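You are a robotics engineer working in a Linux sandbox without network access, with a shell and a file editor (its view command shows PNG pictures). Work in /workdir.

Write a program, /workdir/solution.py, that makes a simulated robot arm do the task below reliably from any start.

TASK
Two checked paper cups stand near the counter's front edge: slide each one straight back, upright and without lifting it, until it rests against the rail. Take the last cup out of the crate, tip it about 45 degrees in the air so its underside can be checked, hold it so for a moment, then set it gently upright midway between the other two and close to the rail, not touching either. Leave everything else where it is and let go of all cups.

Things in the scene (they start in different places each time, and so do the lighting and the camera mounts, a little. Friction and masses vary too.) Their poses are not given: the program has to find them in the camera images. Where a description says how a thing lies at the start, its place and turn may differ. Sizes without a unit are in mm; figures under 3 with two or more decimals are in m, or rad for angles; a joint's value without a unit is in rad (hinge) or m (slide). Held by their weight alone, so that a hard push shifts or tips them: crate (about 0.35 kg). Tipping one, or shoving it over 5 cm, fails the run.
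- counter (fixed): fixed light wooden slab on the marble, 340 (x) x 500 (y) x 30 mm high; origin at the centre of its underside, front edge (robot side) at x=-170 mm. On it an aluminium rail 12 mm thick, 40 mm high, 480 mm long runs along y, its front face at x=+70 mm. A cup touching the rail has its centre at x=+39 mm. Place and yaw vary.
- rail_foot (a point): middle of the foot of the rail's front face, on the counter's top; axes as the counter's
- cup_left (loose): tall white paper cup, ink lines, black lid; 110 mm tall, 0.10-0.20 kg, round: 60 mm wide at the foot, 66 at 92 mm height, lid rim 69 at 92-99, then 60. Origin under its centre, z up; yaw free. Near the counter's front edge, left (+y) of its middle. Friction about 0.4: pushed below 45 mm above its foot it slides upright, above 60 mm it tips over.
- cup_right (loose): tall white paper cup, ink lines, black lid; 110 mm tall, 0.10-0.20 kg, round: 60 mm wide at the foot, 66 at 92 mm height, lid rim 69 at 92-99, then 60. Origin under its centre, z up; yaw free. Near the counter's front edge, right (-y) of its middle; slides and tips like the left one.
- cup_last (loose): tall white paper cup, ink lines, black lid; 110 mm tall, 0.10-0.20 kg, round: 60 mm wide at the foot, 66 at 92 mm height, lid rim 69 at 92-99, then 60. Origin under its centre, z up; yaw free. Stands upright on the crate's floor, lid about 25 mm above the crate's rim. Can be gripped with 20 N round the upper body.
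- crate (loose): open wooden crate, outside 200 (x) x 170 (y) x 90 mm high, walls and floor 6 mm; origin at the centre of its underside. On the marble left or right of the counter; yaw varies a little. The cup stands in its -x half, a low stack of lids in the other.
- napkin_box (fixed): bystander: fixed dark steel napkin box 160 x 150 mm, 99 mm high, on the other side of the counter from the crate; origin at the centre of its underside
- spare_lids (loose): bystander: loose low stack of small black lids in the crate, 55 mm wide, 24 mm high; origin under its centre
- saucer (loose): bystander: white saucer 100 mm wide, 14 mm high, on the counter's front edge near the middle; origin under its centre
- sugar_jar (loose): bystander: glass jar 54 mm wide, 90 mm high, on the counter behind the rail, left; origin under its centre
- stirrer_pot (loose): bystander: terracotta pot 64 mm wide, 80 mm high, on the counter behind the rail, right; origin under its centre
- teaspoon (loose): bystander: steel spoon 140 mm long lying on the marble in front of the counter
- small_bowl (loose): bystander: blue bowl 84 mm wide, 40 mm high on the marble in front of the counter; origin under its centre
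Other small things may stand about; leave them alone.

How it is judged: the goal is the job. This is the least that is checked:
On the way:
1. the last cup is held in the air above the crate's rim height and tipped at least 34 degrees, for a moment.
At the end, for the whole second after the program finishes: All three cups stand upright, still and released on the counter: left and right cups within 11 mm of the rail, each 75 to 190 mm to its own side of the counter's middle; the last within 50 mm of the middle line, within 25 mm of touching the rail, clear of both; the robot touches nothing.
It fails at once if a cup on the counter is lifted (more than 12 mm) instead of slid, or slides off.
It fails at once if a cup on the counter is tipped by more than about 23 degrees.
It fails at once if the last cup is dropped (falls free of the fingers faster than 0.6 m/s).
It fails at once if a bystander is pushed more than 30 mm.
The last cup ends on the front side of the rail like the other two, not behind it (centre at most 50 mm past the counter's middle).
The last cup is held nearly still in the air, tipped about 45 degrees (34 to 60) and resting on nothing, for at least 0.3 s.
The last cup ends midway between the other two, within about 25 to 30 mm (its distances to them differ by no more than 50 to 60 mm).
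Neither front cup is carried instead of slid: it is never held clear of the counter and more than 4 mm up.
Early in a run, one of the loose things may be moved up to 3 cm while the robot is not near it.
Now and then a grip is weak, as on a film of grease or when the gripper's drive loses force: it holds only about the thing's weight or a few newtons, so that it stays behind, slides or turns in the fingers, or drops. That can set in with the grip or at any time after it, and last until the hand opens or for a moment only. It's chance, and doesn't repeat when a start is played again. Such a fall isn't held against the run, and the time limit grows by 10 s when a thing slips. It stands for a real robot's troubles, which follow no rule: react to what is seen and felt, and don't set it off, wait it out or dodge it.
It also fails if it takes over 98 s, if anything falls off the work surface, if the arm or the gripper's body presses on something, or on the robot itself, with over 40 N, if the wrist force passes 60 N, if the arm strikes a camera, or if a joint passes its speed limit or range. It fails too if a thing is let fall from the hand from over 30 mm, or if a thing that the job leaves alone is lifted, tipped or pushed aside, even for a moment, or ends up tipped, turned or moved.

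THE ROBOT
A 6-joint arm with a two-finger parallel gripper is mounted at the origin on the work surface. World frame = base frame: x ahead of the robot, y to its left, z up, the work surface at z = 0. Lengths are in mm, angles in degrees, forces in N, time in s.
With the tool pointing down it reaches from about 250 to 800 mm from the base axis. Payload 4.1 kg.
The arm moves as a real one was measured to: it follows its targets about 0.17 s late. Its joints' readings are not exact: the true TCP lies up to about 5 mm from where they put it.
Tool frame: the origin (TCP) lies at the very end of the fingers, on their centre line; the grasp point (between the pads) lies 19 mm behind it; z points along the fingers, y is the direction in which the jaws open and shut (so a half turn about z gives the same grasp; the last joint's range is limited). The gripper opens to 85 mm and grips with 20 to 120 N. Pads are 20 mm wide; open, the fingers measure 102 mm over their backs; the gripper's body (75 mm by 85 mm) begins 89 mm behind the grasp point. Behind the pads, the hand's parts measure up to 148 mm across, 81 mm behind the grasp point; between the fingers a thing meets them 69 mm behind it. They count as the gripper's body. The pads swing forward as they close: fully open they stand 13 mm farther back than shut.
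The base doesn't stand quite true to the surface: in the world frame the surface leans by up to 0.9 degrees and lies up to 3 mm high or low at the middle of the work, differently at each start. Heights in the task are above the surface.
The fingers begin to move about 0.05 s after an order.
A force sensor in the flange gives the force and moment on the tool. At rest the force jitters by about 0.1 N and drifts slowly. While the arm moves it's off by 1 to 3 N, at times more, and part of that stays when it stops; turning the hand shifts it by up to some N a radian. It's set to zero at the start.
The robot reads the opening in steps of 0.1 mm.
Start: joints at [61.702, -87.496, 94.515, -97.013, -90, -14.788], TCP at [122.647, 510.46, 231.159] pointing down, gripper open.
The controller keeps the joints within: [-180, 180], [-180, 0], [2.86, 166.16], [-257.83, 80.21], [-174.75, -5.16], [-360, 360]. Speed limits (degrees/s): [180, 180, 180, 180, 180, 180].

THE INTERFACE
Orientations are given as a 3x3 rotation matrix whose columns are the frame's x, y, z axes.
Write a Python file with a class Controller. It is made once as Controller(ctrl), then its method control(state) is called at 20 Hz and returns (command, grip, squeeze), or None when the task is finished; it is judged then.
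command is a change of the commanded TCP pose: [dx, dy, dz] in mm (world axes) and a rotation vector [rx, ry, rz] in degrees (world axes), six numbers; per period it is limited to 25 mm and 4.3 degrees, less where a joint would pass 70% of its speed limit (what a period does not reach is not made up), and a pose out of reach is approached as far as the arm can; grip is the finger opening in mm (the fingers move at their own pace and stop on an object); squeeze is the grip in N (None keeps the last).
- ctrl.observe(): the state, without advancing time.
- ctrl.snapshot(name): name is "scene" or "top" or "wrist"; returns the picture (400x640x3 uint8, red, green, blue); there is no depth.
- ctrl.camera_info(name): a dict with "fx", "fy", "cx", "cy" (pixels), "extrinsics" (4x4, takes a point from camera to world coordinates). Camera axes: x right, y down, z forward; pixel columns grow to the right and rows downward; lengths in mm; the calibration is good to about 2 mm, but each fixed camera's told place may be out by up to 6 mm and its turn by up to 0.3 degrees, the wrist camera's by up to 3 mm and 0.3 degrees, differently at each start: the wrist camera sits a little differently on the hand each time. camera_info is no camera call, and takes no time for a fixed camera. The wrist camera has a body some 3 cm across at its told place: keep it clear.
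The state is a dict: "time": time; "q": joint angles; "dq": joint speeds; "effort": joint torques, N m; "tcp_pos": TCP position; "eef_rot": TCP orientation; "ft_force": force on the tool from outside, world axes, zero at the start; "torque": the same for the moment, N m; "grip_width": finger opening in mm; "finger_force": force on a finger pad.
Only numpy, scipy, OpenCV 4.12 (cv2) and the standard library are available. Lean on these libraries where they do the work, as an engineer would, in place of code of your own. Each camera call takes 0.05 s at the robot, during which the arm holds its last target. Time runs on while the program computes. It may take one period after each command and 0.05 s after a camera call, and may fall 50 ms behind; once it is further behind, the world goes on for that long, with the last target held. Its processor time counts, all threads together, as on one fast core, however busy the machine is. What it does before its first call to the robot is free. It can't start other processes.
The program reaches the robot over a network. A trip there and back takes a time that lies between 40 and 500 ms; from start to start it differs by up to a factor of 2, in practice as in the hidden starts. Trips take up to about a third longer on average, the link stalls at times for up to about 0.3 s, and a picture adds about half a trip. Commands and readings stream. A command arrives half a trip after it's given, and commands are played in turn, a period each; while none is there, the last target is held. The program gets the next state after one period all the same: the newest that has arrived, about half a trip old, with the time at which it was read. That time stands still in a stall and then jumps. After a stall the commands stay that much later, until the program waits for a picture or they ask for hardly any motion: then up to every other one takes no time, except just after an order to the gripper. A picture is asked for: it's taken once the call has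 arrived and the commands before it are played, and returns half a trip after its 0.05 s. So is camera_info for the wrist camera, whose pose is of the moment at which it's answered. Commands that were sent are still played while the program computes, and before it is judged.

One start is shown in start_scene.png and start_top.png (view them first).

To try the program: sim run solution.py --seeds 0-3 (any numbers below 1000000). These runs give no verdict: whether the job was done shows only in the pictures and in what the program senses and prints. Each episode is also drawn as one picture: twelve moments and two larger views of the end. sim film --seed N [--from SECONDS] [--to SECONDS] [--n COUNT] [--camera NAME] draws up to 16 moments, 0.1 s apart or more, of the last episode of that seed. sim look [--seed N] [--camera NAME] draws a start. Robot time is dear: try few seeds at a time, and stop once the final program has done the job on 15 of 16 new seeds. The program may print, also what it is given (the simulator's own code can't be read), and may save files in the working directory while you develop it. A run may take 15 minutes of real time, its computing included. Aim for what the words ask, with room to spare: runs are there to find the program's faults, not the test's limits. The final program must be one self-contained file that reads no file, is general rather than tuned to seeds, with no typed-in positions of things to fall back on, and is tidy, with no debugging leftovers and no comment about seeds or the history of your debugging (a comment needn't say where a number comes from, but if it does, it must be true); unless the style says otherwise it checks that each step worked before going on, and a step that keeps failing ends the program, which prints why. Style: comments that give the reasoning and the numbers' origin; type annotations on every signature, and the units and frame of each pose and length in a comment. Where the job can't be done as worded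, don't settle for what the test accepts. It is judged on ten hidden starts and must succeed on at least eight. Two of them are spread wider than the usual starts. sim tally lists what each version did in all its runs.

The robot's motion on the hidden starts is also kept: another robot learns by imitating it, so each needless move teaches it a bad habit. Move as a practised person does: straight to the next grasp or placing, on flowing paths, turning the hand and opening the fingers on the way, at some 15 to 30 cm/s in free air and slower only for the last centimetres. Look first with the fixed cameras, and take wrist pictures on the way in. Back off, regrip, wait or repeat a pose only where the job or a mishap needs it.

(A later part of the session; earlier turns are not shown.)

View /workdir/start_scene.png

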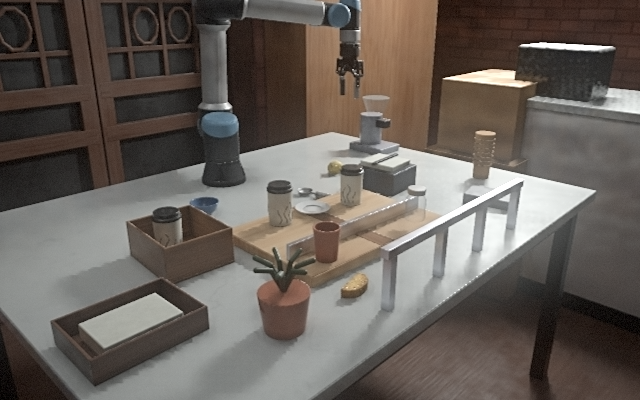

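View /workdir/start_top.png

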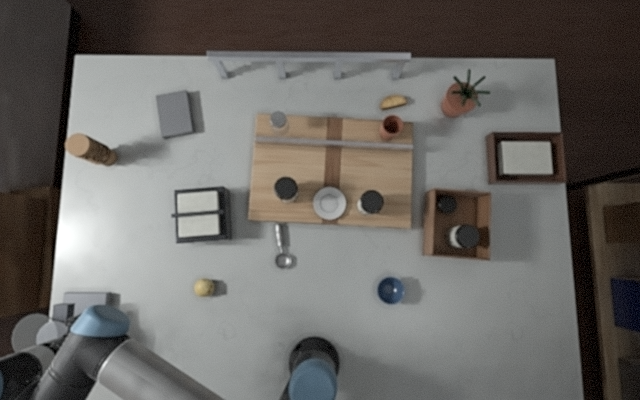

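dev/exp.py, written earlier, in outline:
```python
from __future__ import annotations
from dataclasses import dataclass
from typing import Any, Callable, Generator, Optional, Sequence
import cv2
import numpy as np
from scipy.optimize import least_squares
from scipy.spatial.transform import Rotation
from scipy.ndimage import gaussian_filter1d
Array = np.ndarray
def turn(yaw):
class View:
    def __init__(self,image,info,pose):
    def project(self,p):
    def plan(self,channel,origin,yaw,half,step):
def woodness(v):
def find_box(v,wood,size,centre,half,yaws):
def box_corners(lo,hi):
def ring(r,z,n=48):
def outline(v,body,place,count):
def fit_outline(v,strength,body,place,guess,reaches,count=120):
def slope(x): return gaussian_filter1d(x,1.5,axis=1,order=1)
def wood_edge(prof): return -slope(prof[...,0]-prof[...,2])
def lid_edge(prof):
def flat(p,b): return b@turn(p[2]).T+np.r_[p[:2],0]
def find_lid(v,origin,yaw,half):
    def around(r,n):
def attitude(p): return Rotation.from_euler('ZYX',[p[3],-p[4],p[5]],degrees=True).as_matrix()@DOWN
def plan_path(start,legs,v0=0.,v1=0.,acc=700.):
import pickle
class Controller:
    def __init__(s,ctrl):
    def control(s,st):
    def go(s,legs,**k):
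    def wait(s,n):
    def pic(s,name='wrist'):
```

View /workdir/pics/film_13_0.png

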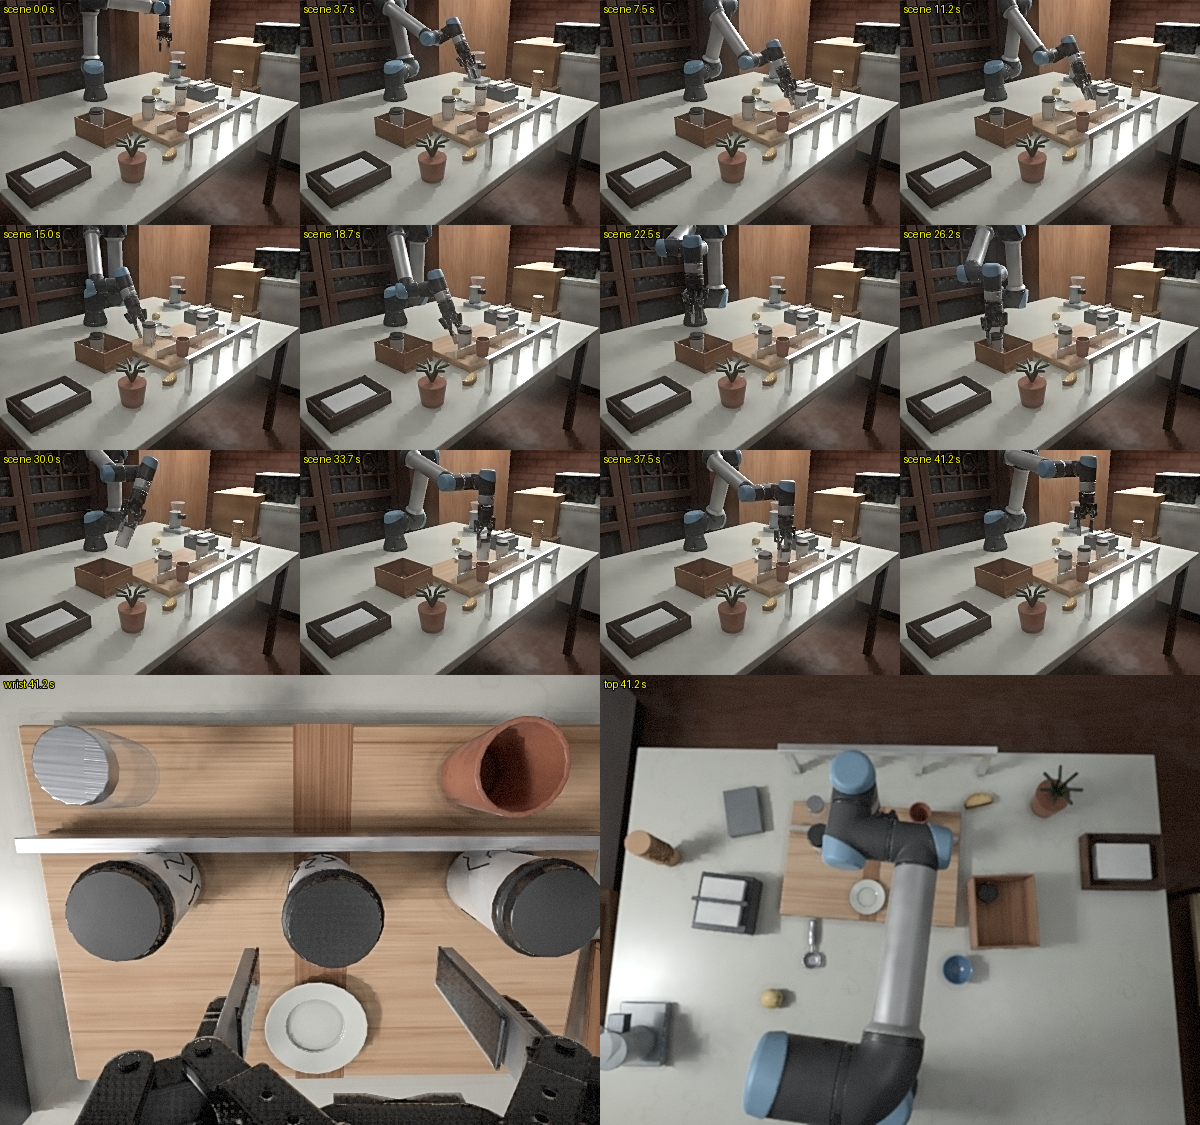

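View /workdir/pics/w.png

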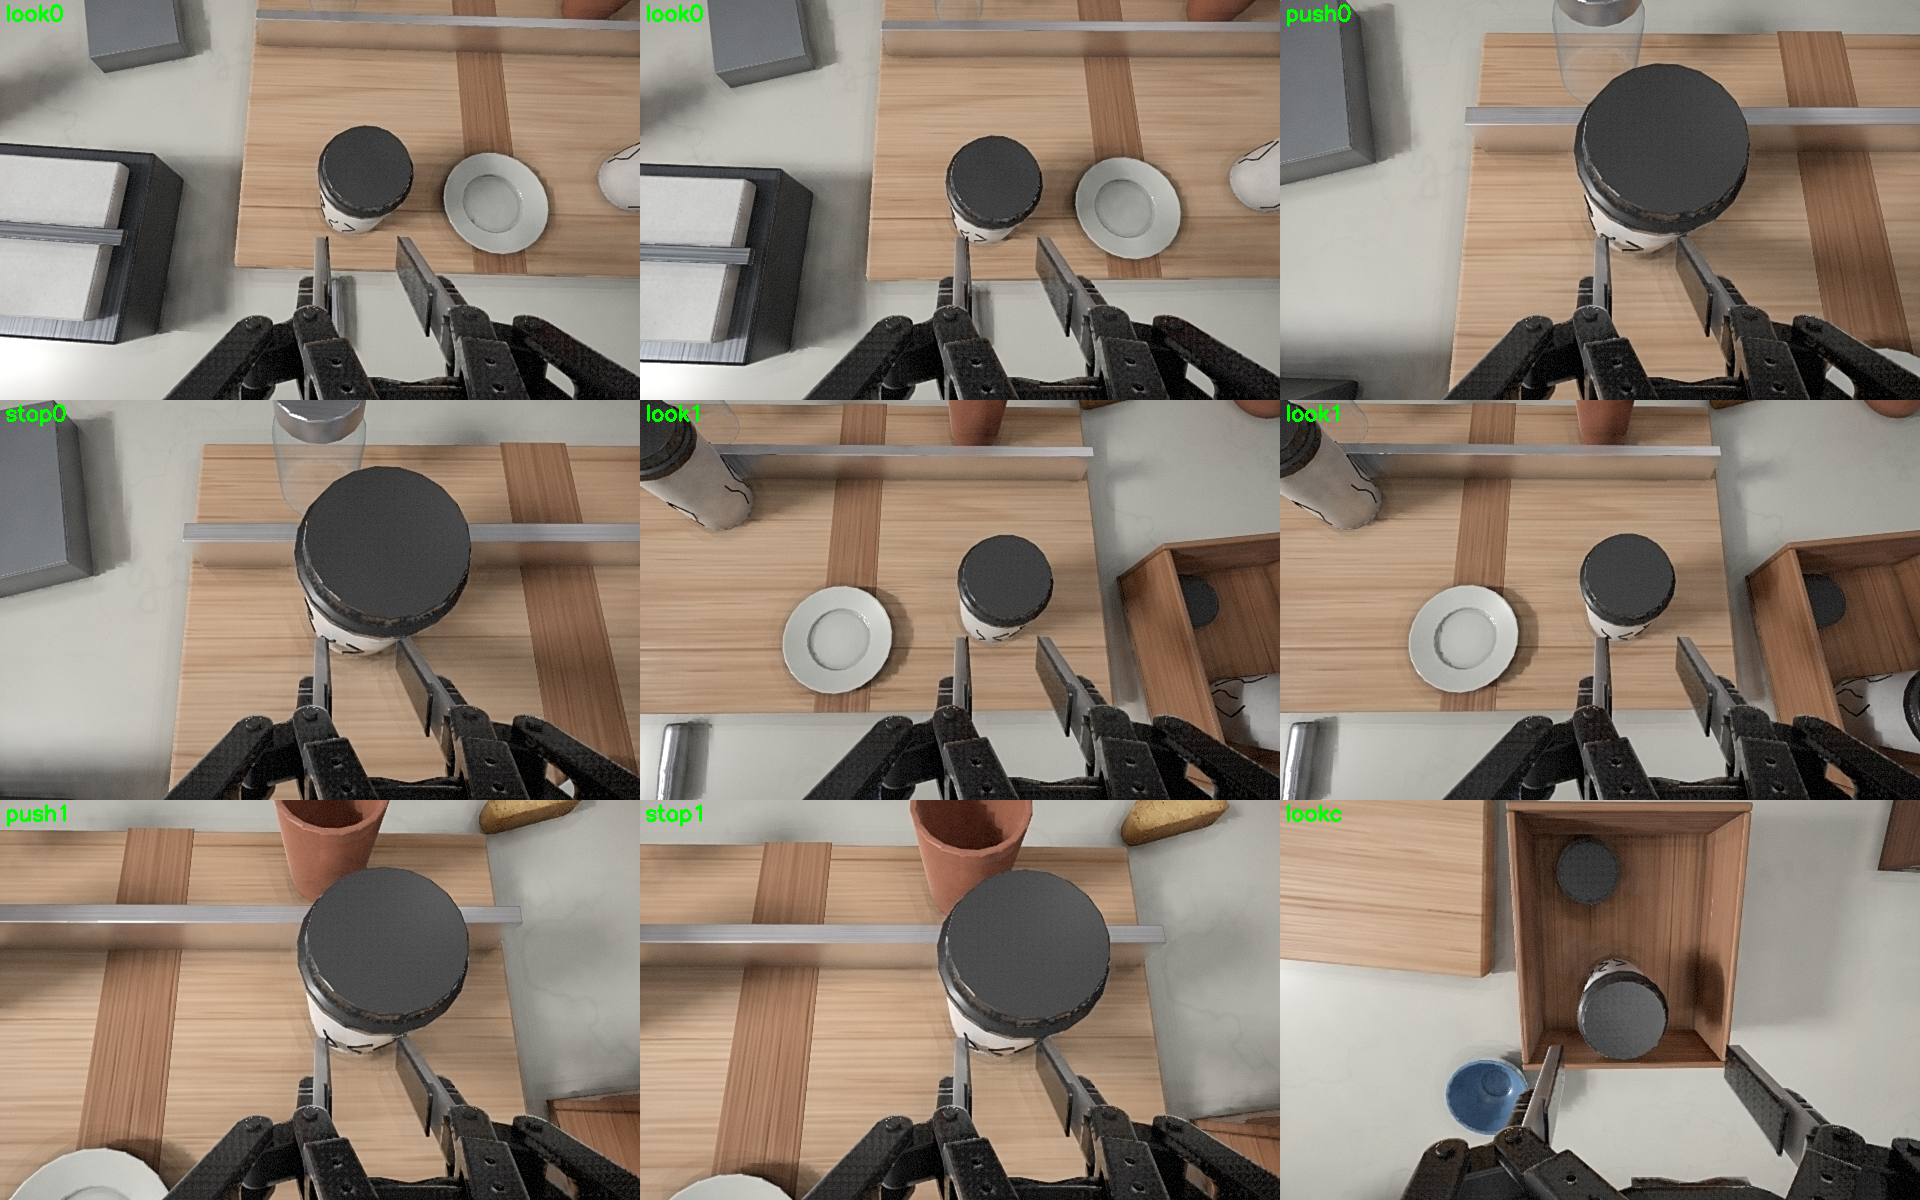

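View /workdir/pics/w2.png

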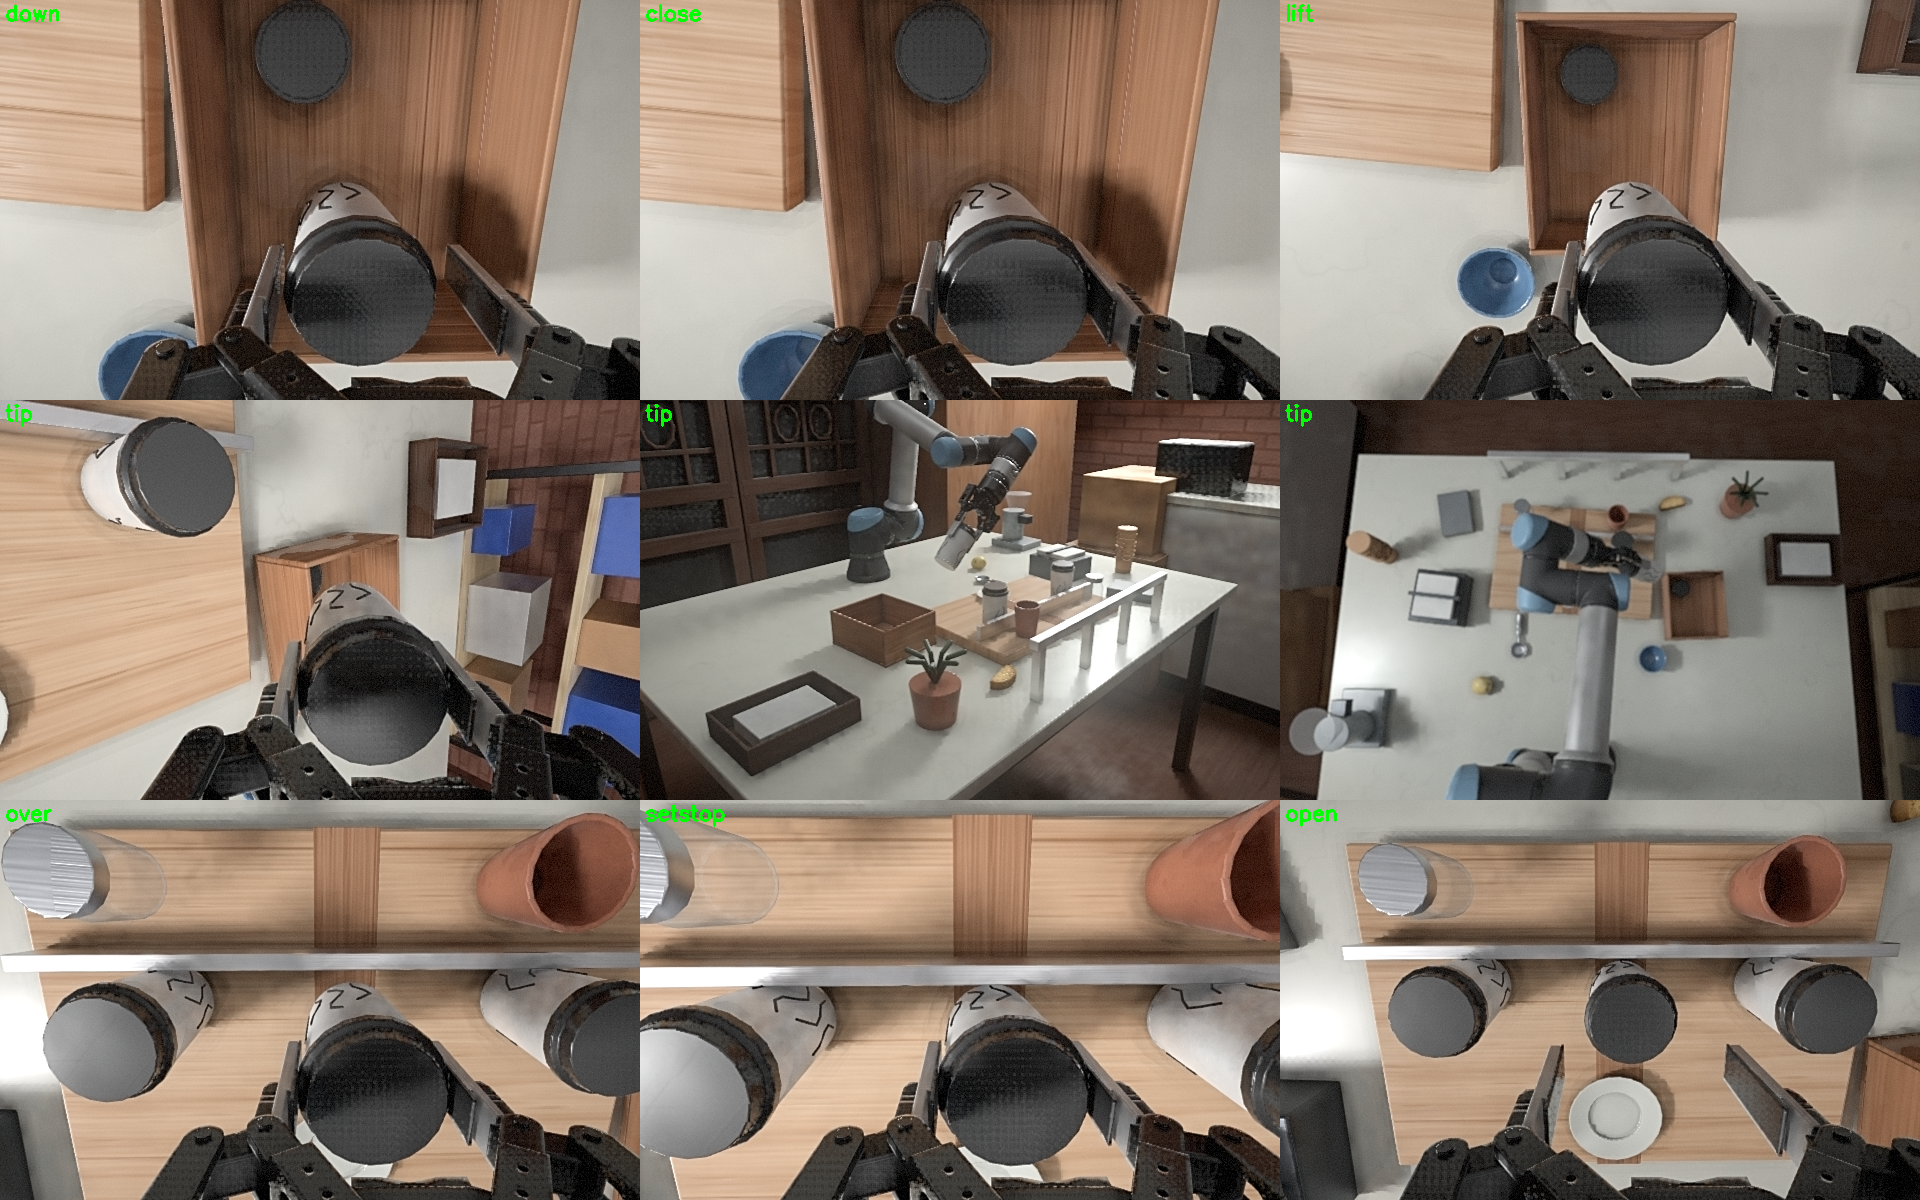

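```bash
cd /workdir; cat > dev/t2.py <<'E'
import pickle,glob,sys,time;sys.path.insert(0,'dev')
from exp import *
np.set_printoptions(precision=1,suppress=True,linewidth=200)
log,pics=pickle.load(open('data/exp0.pkl','rb'))
c=np.array([611.08,61.53,-3.608])
loc=lambda p:(p-np.r_[c[:2],0])@turn(c[2])
def T(s):
    M=np.eye(4);M[:3,:3]=s['eef_rot'];M[:3,3]=s['tcp_pos'];return M
HE=np.linalg.inv(T(pics[2][6]))@pics[2][3]['extrinsics']
out=[]
for n,(tag,name,im,i,a,b,cc) in enumerate(pics):
    if name!='wrist':continue
    v=View(im,i,T(b)@HE);tcp=b['tcp_pos'];print(n,tag,'tcp',loc(tcp))
    G={'look0':[(-108,139,30)],'look1':[(-78,-140,30)],'push0':[(28,139,30)],'push1':[(28,-140,30)],'stop0':[(39,139,30)],'stop1':[(39,-140,30)],'over':[(39,139,30),(39,-140,30)],'open':[(39,139,30),(39,-140,30),(30,0,30)]}.get(tag,[])
    G=[flat(c,np.array(g)) for g in G]
    if tag in('lookc','down'):G=[np.array([415,-306,6.])]
    for g in G:
        t=time.time();p,sc=find_lid(v,g,c[2],(45,45))
        p2,q=fit_outline(v,lid_edge,LID,lambda q,b:b+q,p,(9,4,2),80)
        print('    lid',loc(p),round(sc,2),loc(p2),round(q,2),'rel',(p2-tcp)@turn(c[2]),round(time.time()-t,3))
    if tag in('close','lift','tip','over','setstop'):
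        M=T(b)
        def pl(q,bd): return (Rotation.from_euler('y',q[3],degrees=True).apply(bd-[0,0,75])+q[:3])@DOWN@M[:3,:3].T+M[:3,3]
        p2,q=fit_outline(v,lid_edge,LID,pl,[0,0,23,0],(12,5,2),80);print('    held',p2,q)
    if tag[:4] in('look','push','stop','over','open') and tag!='lookc':
        rail=box_corners((70,-240,70),(82,240,70))
        p,q=fit_outline(v,lambda p:-wood_edge(p),rail,lambda q,b:flat(np.r_[flat(c,np.array([q[0],0,0]))[:2],c[2]+q[1]],b),[0,0],(10,3),160);print('    rail',p,q)
    im=im[...,::-1].copy()
    for a_,b_ in getattr(v,'dbg',[])[2::3]+v.dbg[-1:]:
        for x in a_: cv2.circle(im,tuple(x.round().astype(int)),0,(0,255,0),-1)
    out.append(im)
cv2.imwrite('pics/w.png',np.vstack([np.hstack([out[j] for j in r]) for r in ((1,4,8),(12,13,15))]))
E
python3 dev/t2.py
```

View /workdir/pics/w.png

```text
1 look0 tcp [-171.   141.   165.4]
    lid [-108.  130.   30.] 0.46 [-107.3  131.6   25.2] 1.0 rel [  63.7   -9.5 -140.1] 0.019
    rail [-5.4 -1.5] 0.775
2 look0 tcp [-168.3  138.8  165. ]
    lid [-114.  136.   30.] 0.46 [-112.7  137.2   26. ] 1.0 rel [  55.6   -1.6 -139. ] 0.014
    rail [-9.  -0.2] 0.8
3 push0 tcp [ -8.1 138.8  56. ]
    lid [ 28. 136.  30.] 0.46 [ 24.8 137.   28.9] 0.94 rel [ 32.9  -1.8 -27.1] 0.015
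    rail [-6.4 -0. ] 0.35625
4 stop0 tcp [  2.8 139.   55.6]
    lid [ 39. 136.  30.] 0.46 [ 34.4 137.   28.9] 0.74 rel [ 31.5  -2.  -26.7] 0.02
    rail [-6.3  0. ] 0.3375
5 look1 tcp [-137.7 -136.   165. ]
    lid [ -81. -146.   30.] 0.47 [ -80.2 -146.    23.5] 1.0 rel [  57.5  -10.  -141.5] 0.013
    rail [-6.1 -0.5] 0.7125
6 look1 tcp [-138.  -140.2  165. ]
    lid [ -81. -137.   30.] 0.46 [ -79.5 -137.3   23.7] 1.0 rel [  58.4    2.9 -141.3] 0.013
    rail [-5.4 -0.5] 0.71875
7 push1 tcp [  -8.1 -140.2   56. ]
    lid [  28. -143.   30.] 0.45 [  25.1 -143.    26.5] 0.92 rel [ 33.2  -2.7 -29.5] 0.014
    rail [-4.8 -0.2] 0.4125
8 stop1 tcp [   4.9 -140.3   55.6]
    lid [  39. -143.   30.] 0.46 [  36.5 -143.2   26.6] 0.89 rel [ 31.6  -2.9 -29. ] 0.015
    rail [-4.7 -0.1] 0.39375
9 lookc tcp [-172.1 -379.7  170. ]
    lid [-175.6 -373.1    6. ] 0.41 [-174.6 -374.8   -0.2] 0.69 rel [  -2.5    4.9 -170.2] 0.017
10 down tcp [-172.1 -379.7   58. ]
    lid [-175.6 -376.1    6. ] 0.32 [-174.2 -375.4    1.9] 0.81 rel [ -2.    4.3 -56.2] 0.014
11 close tcp [-171.9 -379.9   58.4]
    held [-1.8 -1.5 18.4  0.2] 0.7375
12 lift tcp [-172.2 -379.7  199.8]
    held [-1.9 -1.3 18.1  0. ] 0.8
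13 tip tcp [ -60.1 -190.2  229.8]
    held [-2.1 -1.6 17.2 -3.3] 0.7125
16 over tcp [ 27.9  -0.7 129.9]
    lid [ 30. 142.  30.] 0.35 [ 32.2 140.1  30.1] 0.91 rel [  4.3 140.8 -99.7] 0.015
    lid [  36. -134.   30.] 0.17 [  32.5 -146.6   24.9] 0.57 rel [   4.6 -145.9 -104.9] 0.016
    held [-1.7 -1.4 18.2  0.2] 0.8
    rail [-5.9  0.3] 0.8125
17 setstop tcp [28.9 -0.6 85.1]
    held [-2.2 -1.3 18.2  0.6] 0.75
18 open tcp [ 28.   -0.7 190. ]
    lid [ 30. 145.  30.] 0.42 [ 31.5 141.   28.3] 0.88 rel [   3.5  141.7 -161.6] 0.014
    lid [  33. -146.   30.] 0.4 [  31.9 -146.6   23.1] 0.99 rel [   3.9 -145.9 -166.9] 0.014
    lid [24.  0. 30.] 0.44 [25.5 -0.9 26.2] 1.0 rel [  -2.5   -0.2 -163.7] 0.015
    rail [-6.3  0.3] 0.88125
```

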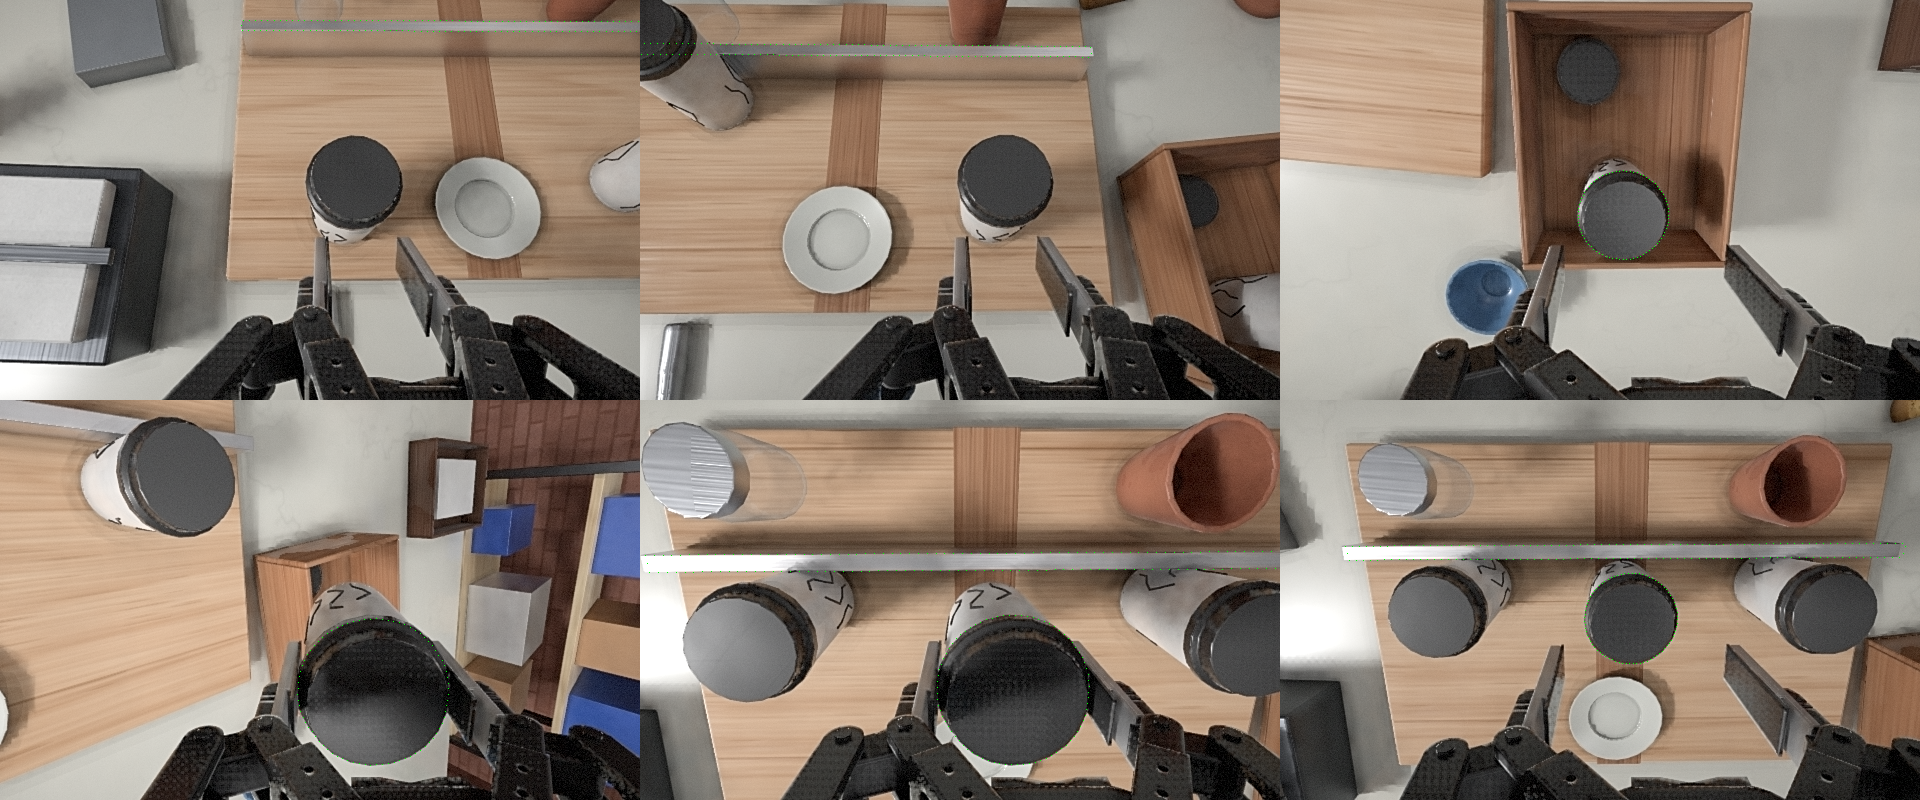

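```bash
cd /workdir; cat > dev/k.py <<'E'
import pickle,sys;sys.path.insert(0,'dev')
from exp import *
np.set_printoptions(precision=0,suppress=True,linewidth=200)
log,_=pickle.load(open('data/exp0.pkl','rb'))
d=[162.5,0,0,133.3,99.7,99.6];a=[0,-425,-392.2,0,0,0];al=np.radians([90,0,0,90,-90,0])
def fk(q,all=False):
    T=np.diag([-1.,-1,1,1]);o=[]
    for t,di,ai,l in zip(np.radians(q),d,a,al):
        c,s=np.cos(t),np.sin(t)
        T=T@np.array([[c,-s*np.cos(l),s*np.sin(l),ai*c],[s,c*np.cos(l),-c*np.sin(l),ai*s],[0,np.sin(l),np.cos(l),di],[0,0,0,1]]);o.append(T[:3,3])
    return o if all else T
def T(s):
    M=np.eye(4);M[:3,:3]=s['eef_rot'];M[:3,3]=s['tcp_pos'];return M
for j in(0,100,300):print((np.linalg.inv(fk(log[j][0]['q']))@T(log[j][0]))[:3].ravel())
X=np.linalg.inv(fk(log[0][0]['q']))@T(log[0][0])
def ik(p):
    def r(q):
        M=fk(q)@X;return np.r_[M[:3,3]-p[:3],200*Rotation.from_matrix(M[:3,:3]@attitude(p).T).as_rotvec()]
    o=least_squares(r,log[300][0]['q']);return o.x,o.cost
for pitch in(30,24,18):
  for x in(400,350,310):
    for y in (0,-100,100):
        q,c=ik(np.array([x,y,56,0,pitch,0]));print(pitch,x,y,q,round(c),fk(q,1)[2:5])
E
python3 dev/k.py
```

```text
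[  0.   1.   0.  -1.  -1.   0.  -0.  -0.  -0.  -0.   1. 208.]
[  0.   1.  -0.  -1.  -1.   0.  -0.  -0.  -0.   0.   1. 208.]
[  0.   1.  -0.  -1.  -1.   0.  -0.  -1.  -0.   0.   1. 208.]
30 400 0 [ -33. -112.  157. -161.  -74.  -29.] 0 [array([ 98., -64., 279.]), array([171.,  48., 279.]), array([246.,  -1., 323.])]
30 400 -100 [ -52. -110.  154. -153.  -67.  -48.] 0 [array([  83., -107.,  289.]), array([188., -26., 289.]), array([ 246., -101.,  323.])]
30 400 100 [  -8. -105.  155. -170.  -86.   -7.] 0 [array([141., -20., 273.]), array([160., 112., 273.]), array([246.,  99., 323.])]
30 350 0 [ -43. -134.  162. -141.  -70.  -39.] 0 [array([ 38., -35., 284.]), array([129.,  62., 284.]), array([196.,  -1., 323.])]
30 350 -100 [ -64. -127.  158. -135.  -63.  -61.] 0 [array([ 34., -71., 299.]), array([154., -13., 299.]), array([ 196., -101.,  323.])]
30 350 100 [ -10. -119.  161. -161.  -85.   -9.] 0 [array([ 86., -16., 273.]), array([111., 115., 273.]), array([196.,  99., 323.])]
30 310 0 [ -59. -163.  162. -105.  -65.  -55.] 0 [array([ -8.,  13., 294.]), array([107.,  81., 294.]), array([156.,  -1., 323.])]
30 310 -100 [ -79. -146.  159. -109.  -61.  -77.] 0 [array([  6., -29., 312.]), array([137.,  -3., 312.]), array([ 156., -101.,  323.])]
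30 310 100 [ -14. -136.  164. -147.  -83.  -12.] 0 [array([ 40., -10., 274.]), array([ 71., 120., 274.]), array([156.,  99., 323.])]
24 400 0 [ -29. -110.  152. -153.  -79.  -27.] 0 [array([128., -72., 301.]), array([193.,  45., 301.]), array([274.,  -1., 337.])]
24 400 -100 [ -47. -108.  149. -148.  -73.  -45.] 0 [array([ 112., -121.,  308.]), array([210., -31., 308.]), array([ 274., -101.,  337.])]
24 400 100 [  -7. -105.  150. -159.  -87.   -7.] 0 [array([167., -21., 297.]), array([184., 111., 297.]), array([274.,  99., 337.])]
24 350 0 [ -37. -126.  157. -141.  -76.  -34.] 0 [array([ 70., -52., 304.]), array([149.,  55., 304.]), array([224.,  -1., 337.])]
24 350 -100 [ -57. -121.  154. -136.  -70.  -55.] 0 [array([ 60., -92., 314.]), array([172., -19., 314.]), array([ 224., -101.,  337.])]
24 350 100 [  -9. -117.  155. -152.  -86.   -8.] 0 [array([113., -18., 297.]), array([134., 114., 297.]), array([224.,  99., 337.])]
24 310 0 [ -46. -145.  159. -122.  -73.  -44.] 0 [array([ 22., -23., 308.]), array([119.,  68., 308.]), array([184.,  -1., 337.])]
24 310 -100 [ -68. -135.  156. -120.  -68.  -66.] 0 [array([ 24., -59., 321.]), array([148.,  -9., 321.]), array([ 184., -101.,  337.])]
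24 310 100 [ -11. -130.  159. -143.  -85.  -10.] 0 [array([ 69., -14., 297.]), array([ 95., 117., 297.]), array([184.,  99., 337.])]
18 400 0 [ -26. -107.  146. -145.  -82.  -25.] 0 [array([160., -78., 321.]), array([219.,  41., 321.]), array([305.,  -1., 349.])]
18 400 -100 [ -43. -105.  144. -143.  -78.  -41.] 0 [array([ 143., -132.,  326.]), array([233., -35., 326.]), array([ 305., -101.,  349.])]
18 400 100 [  -7. -104.  145. -149.  -88.   -6.] 0 [array([195., -22., 318.]), array([210., 110., 318.]), array([305.,  99., 349.])]
18 350 0 [ -32. -120.  152. -138.  -81.  -30.] 0 [array([103., -64., 322.]), array([173.,  50., 322.]), array([255.,  -1., 349.])]
18 350 -100 [ -51. -116.  149. -135.  -76.  -49.] 0 [array([  90., -109.,  329.]), array([193., -25., 329.]), array([ 255., -101.,  349.])]
18 350 100 [  -8. -114.  150. -144.  -88.   -7.] 0 [array([142., -20., 318.]), array([161., 112., 318.]), array([255.,  99., 349.])]
18 310 0 [ -39. -133.  155. -126.  -79.  -37.] 0 [array([ 56., -45., 324.]), array([139.,  60., 324.]), array([215.,  -1., 349.])]
18 310 -100 [ -59. -127.  153. -125.  -75.  -58.] 0 [array([ 50., -84., 333.]), array([164., -16., 333.]), array([ 215., -101.,  349.])]
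18 310 100 [  -9. -124.  154. -138.  -87.   -9.] 0 [array([ 99., -17., 318.]), array([121., 115., 318.]), array([215.,  99., 349.])]
```

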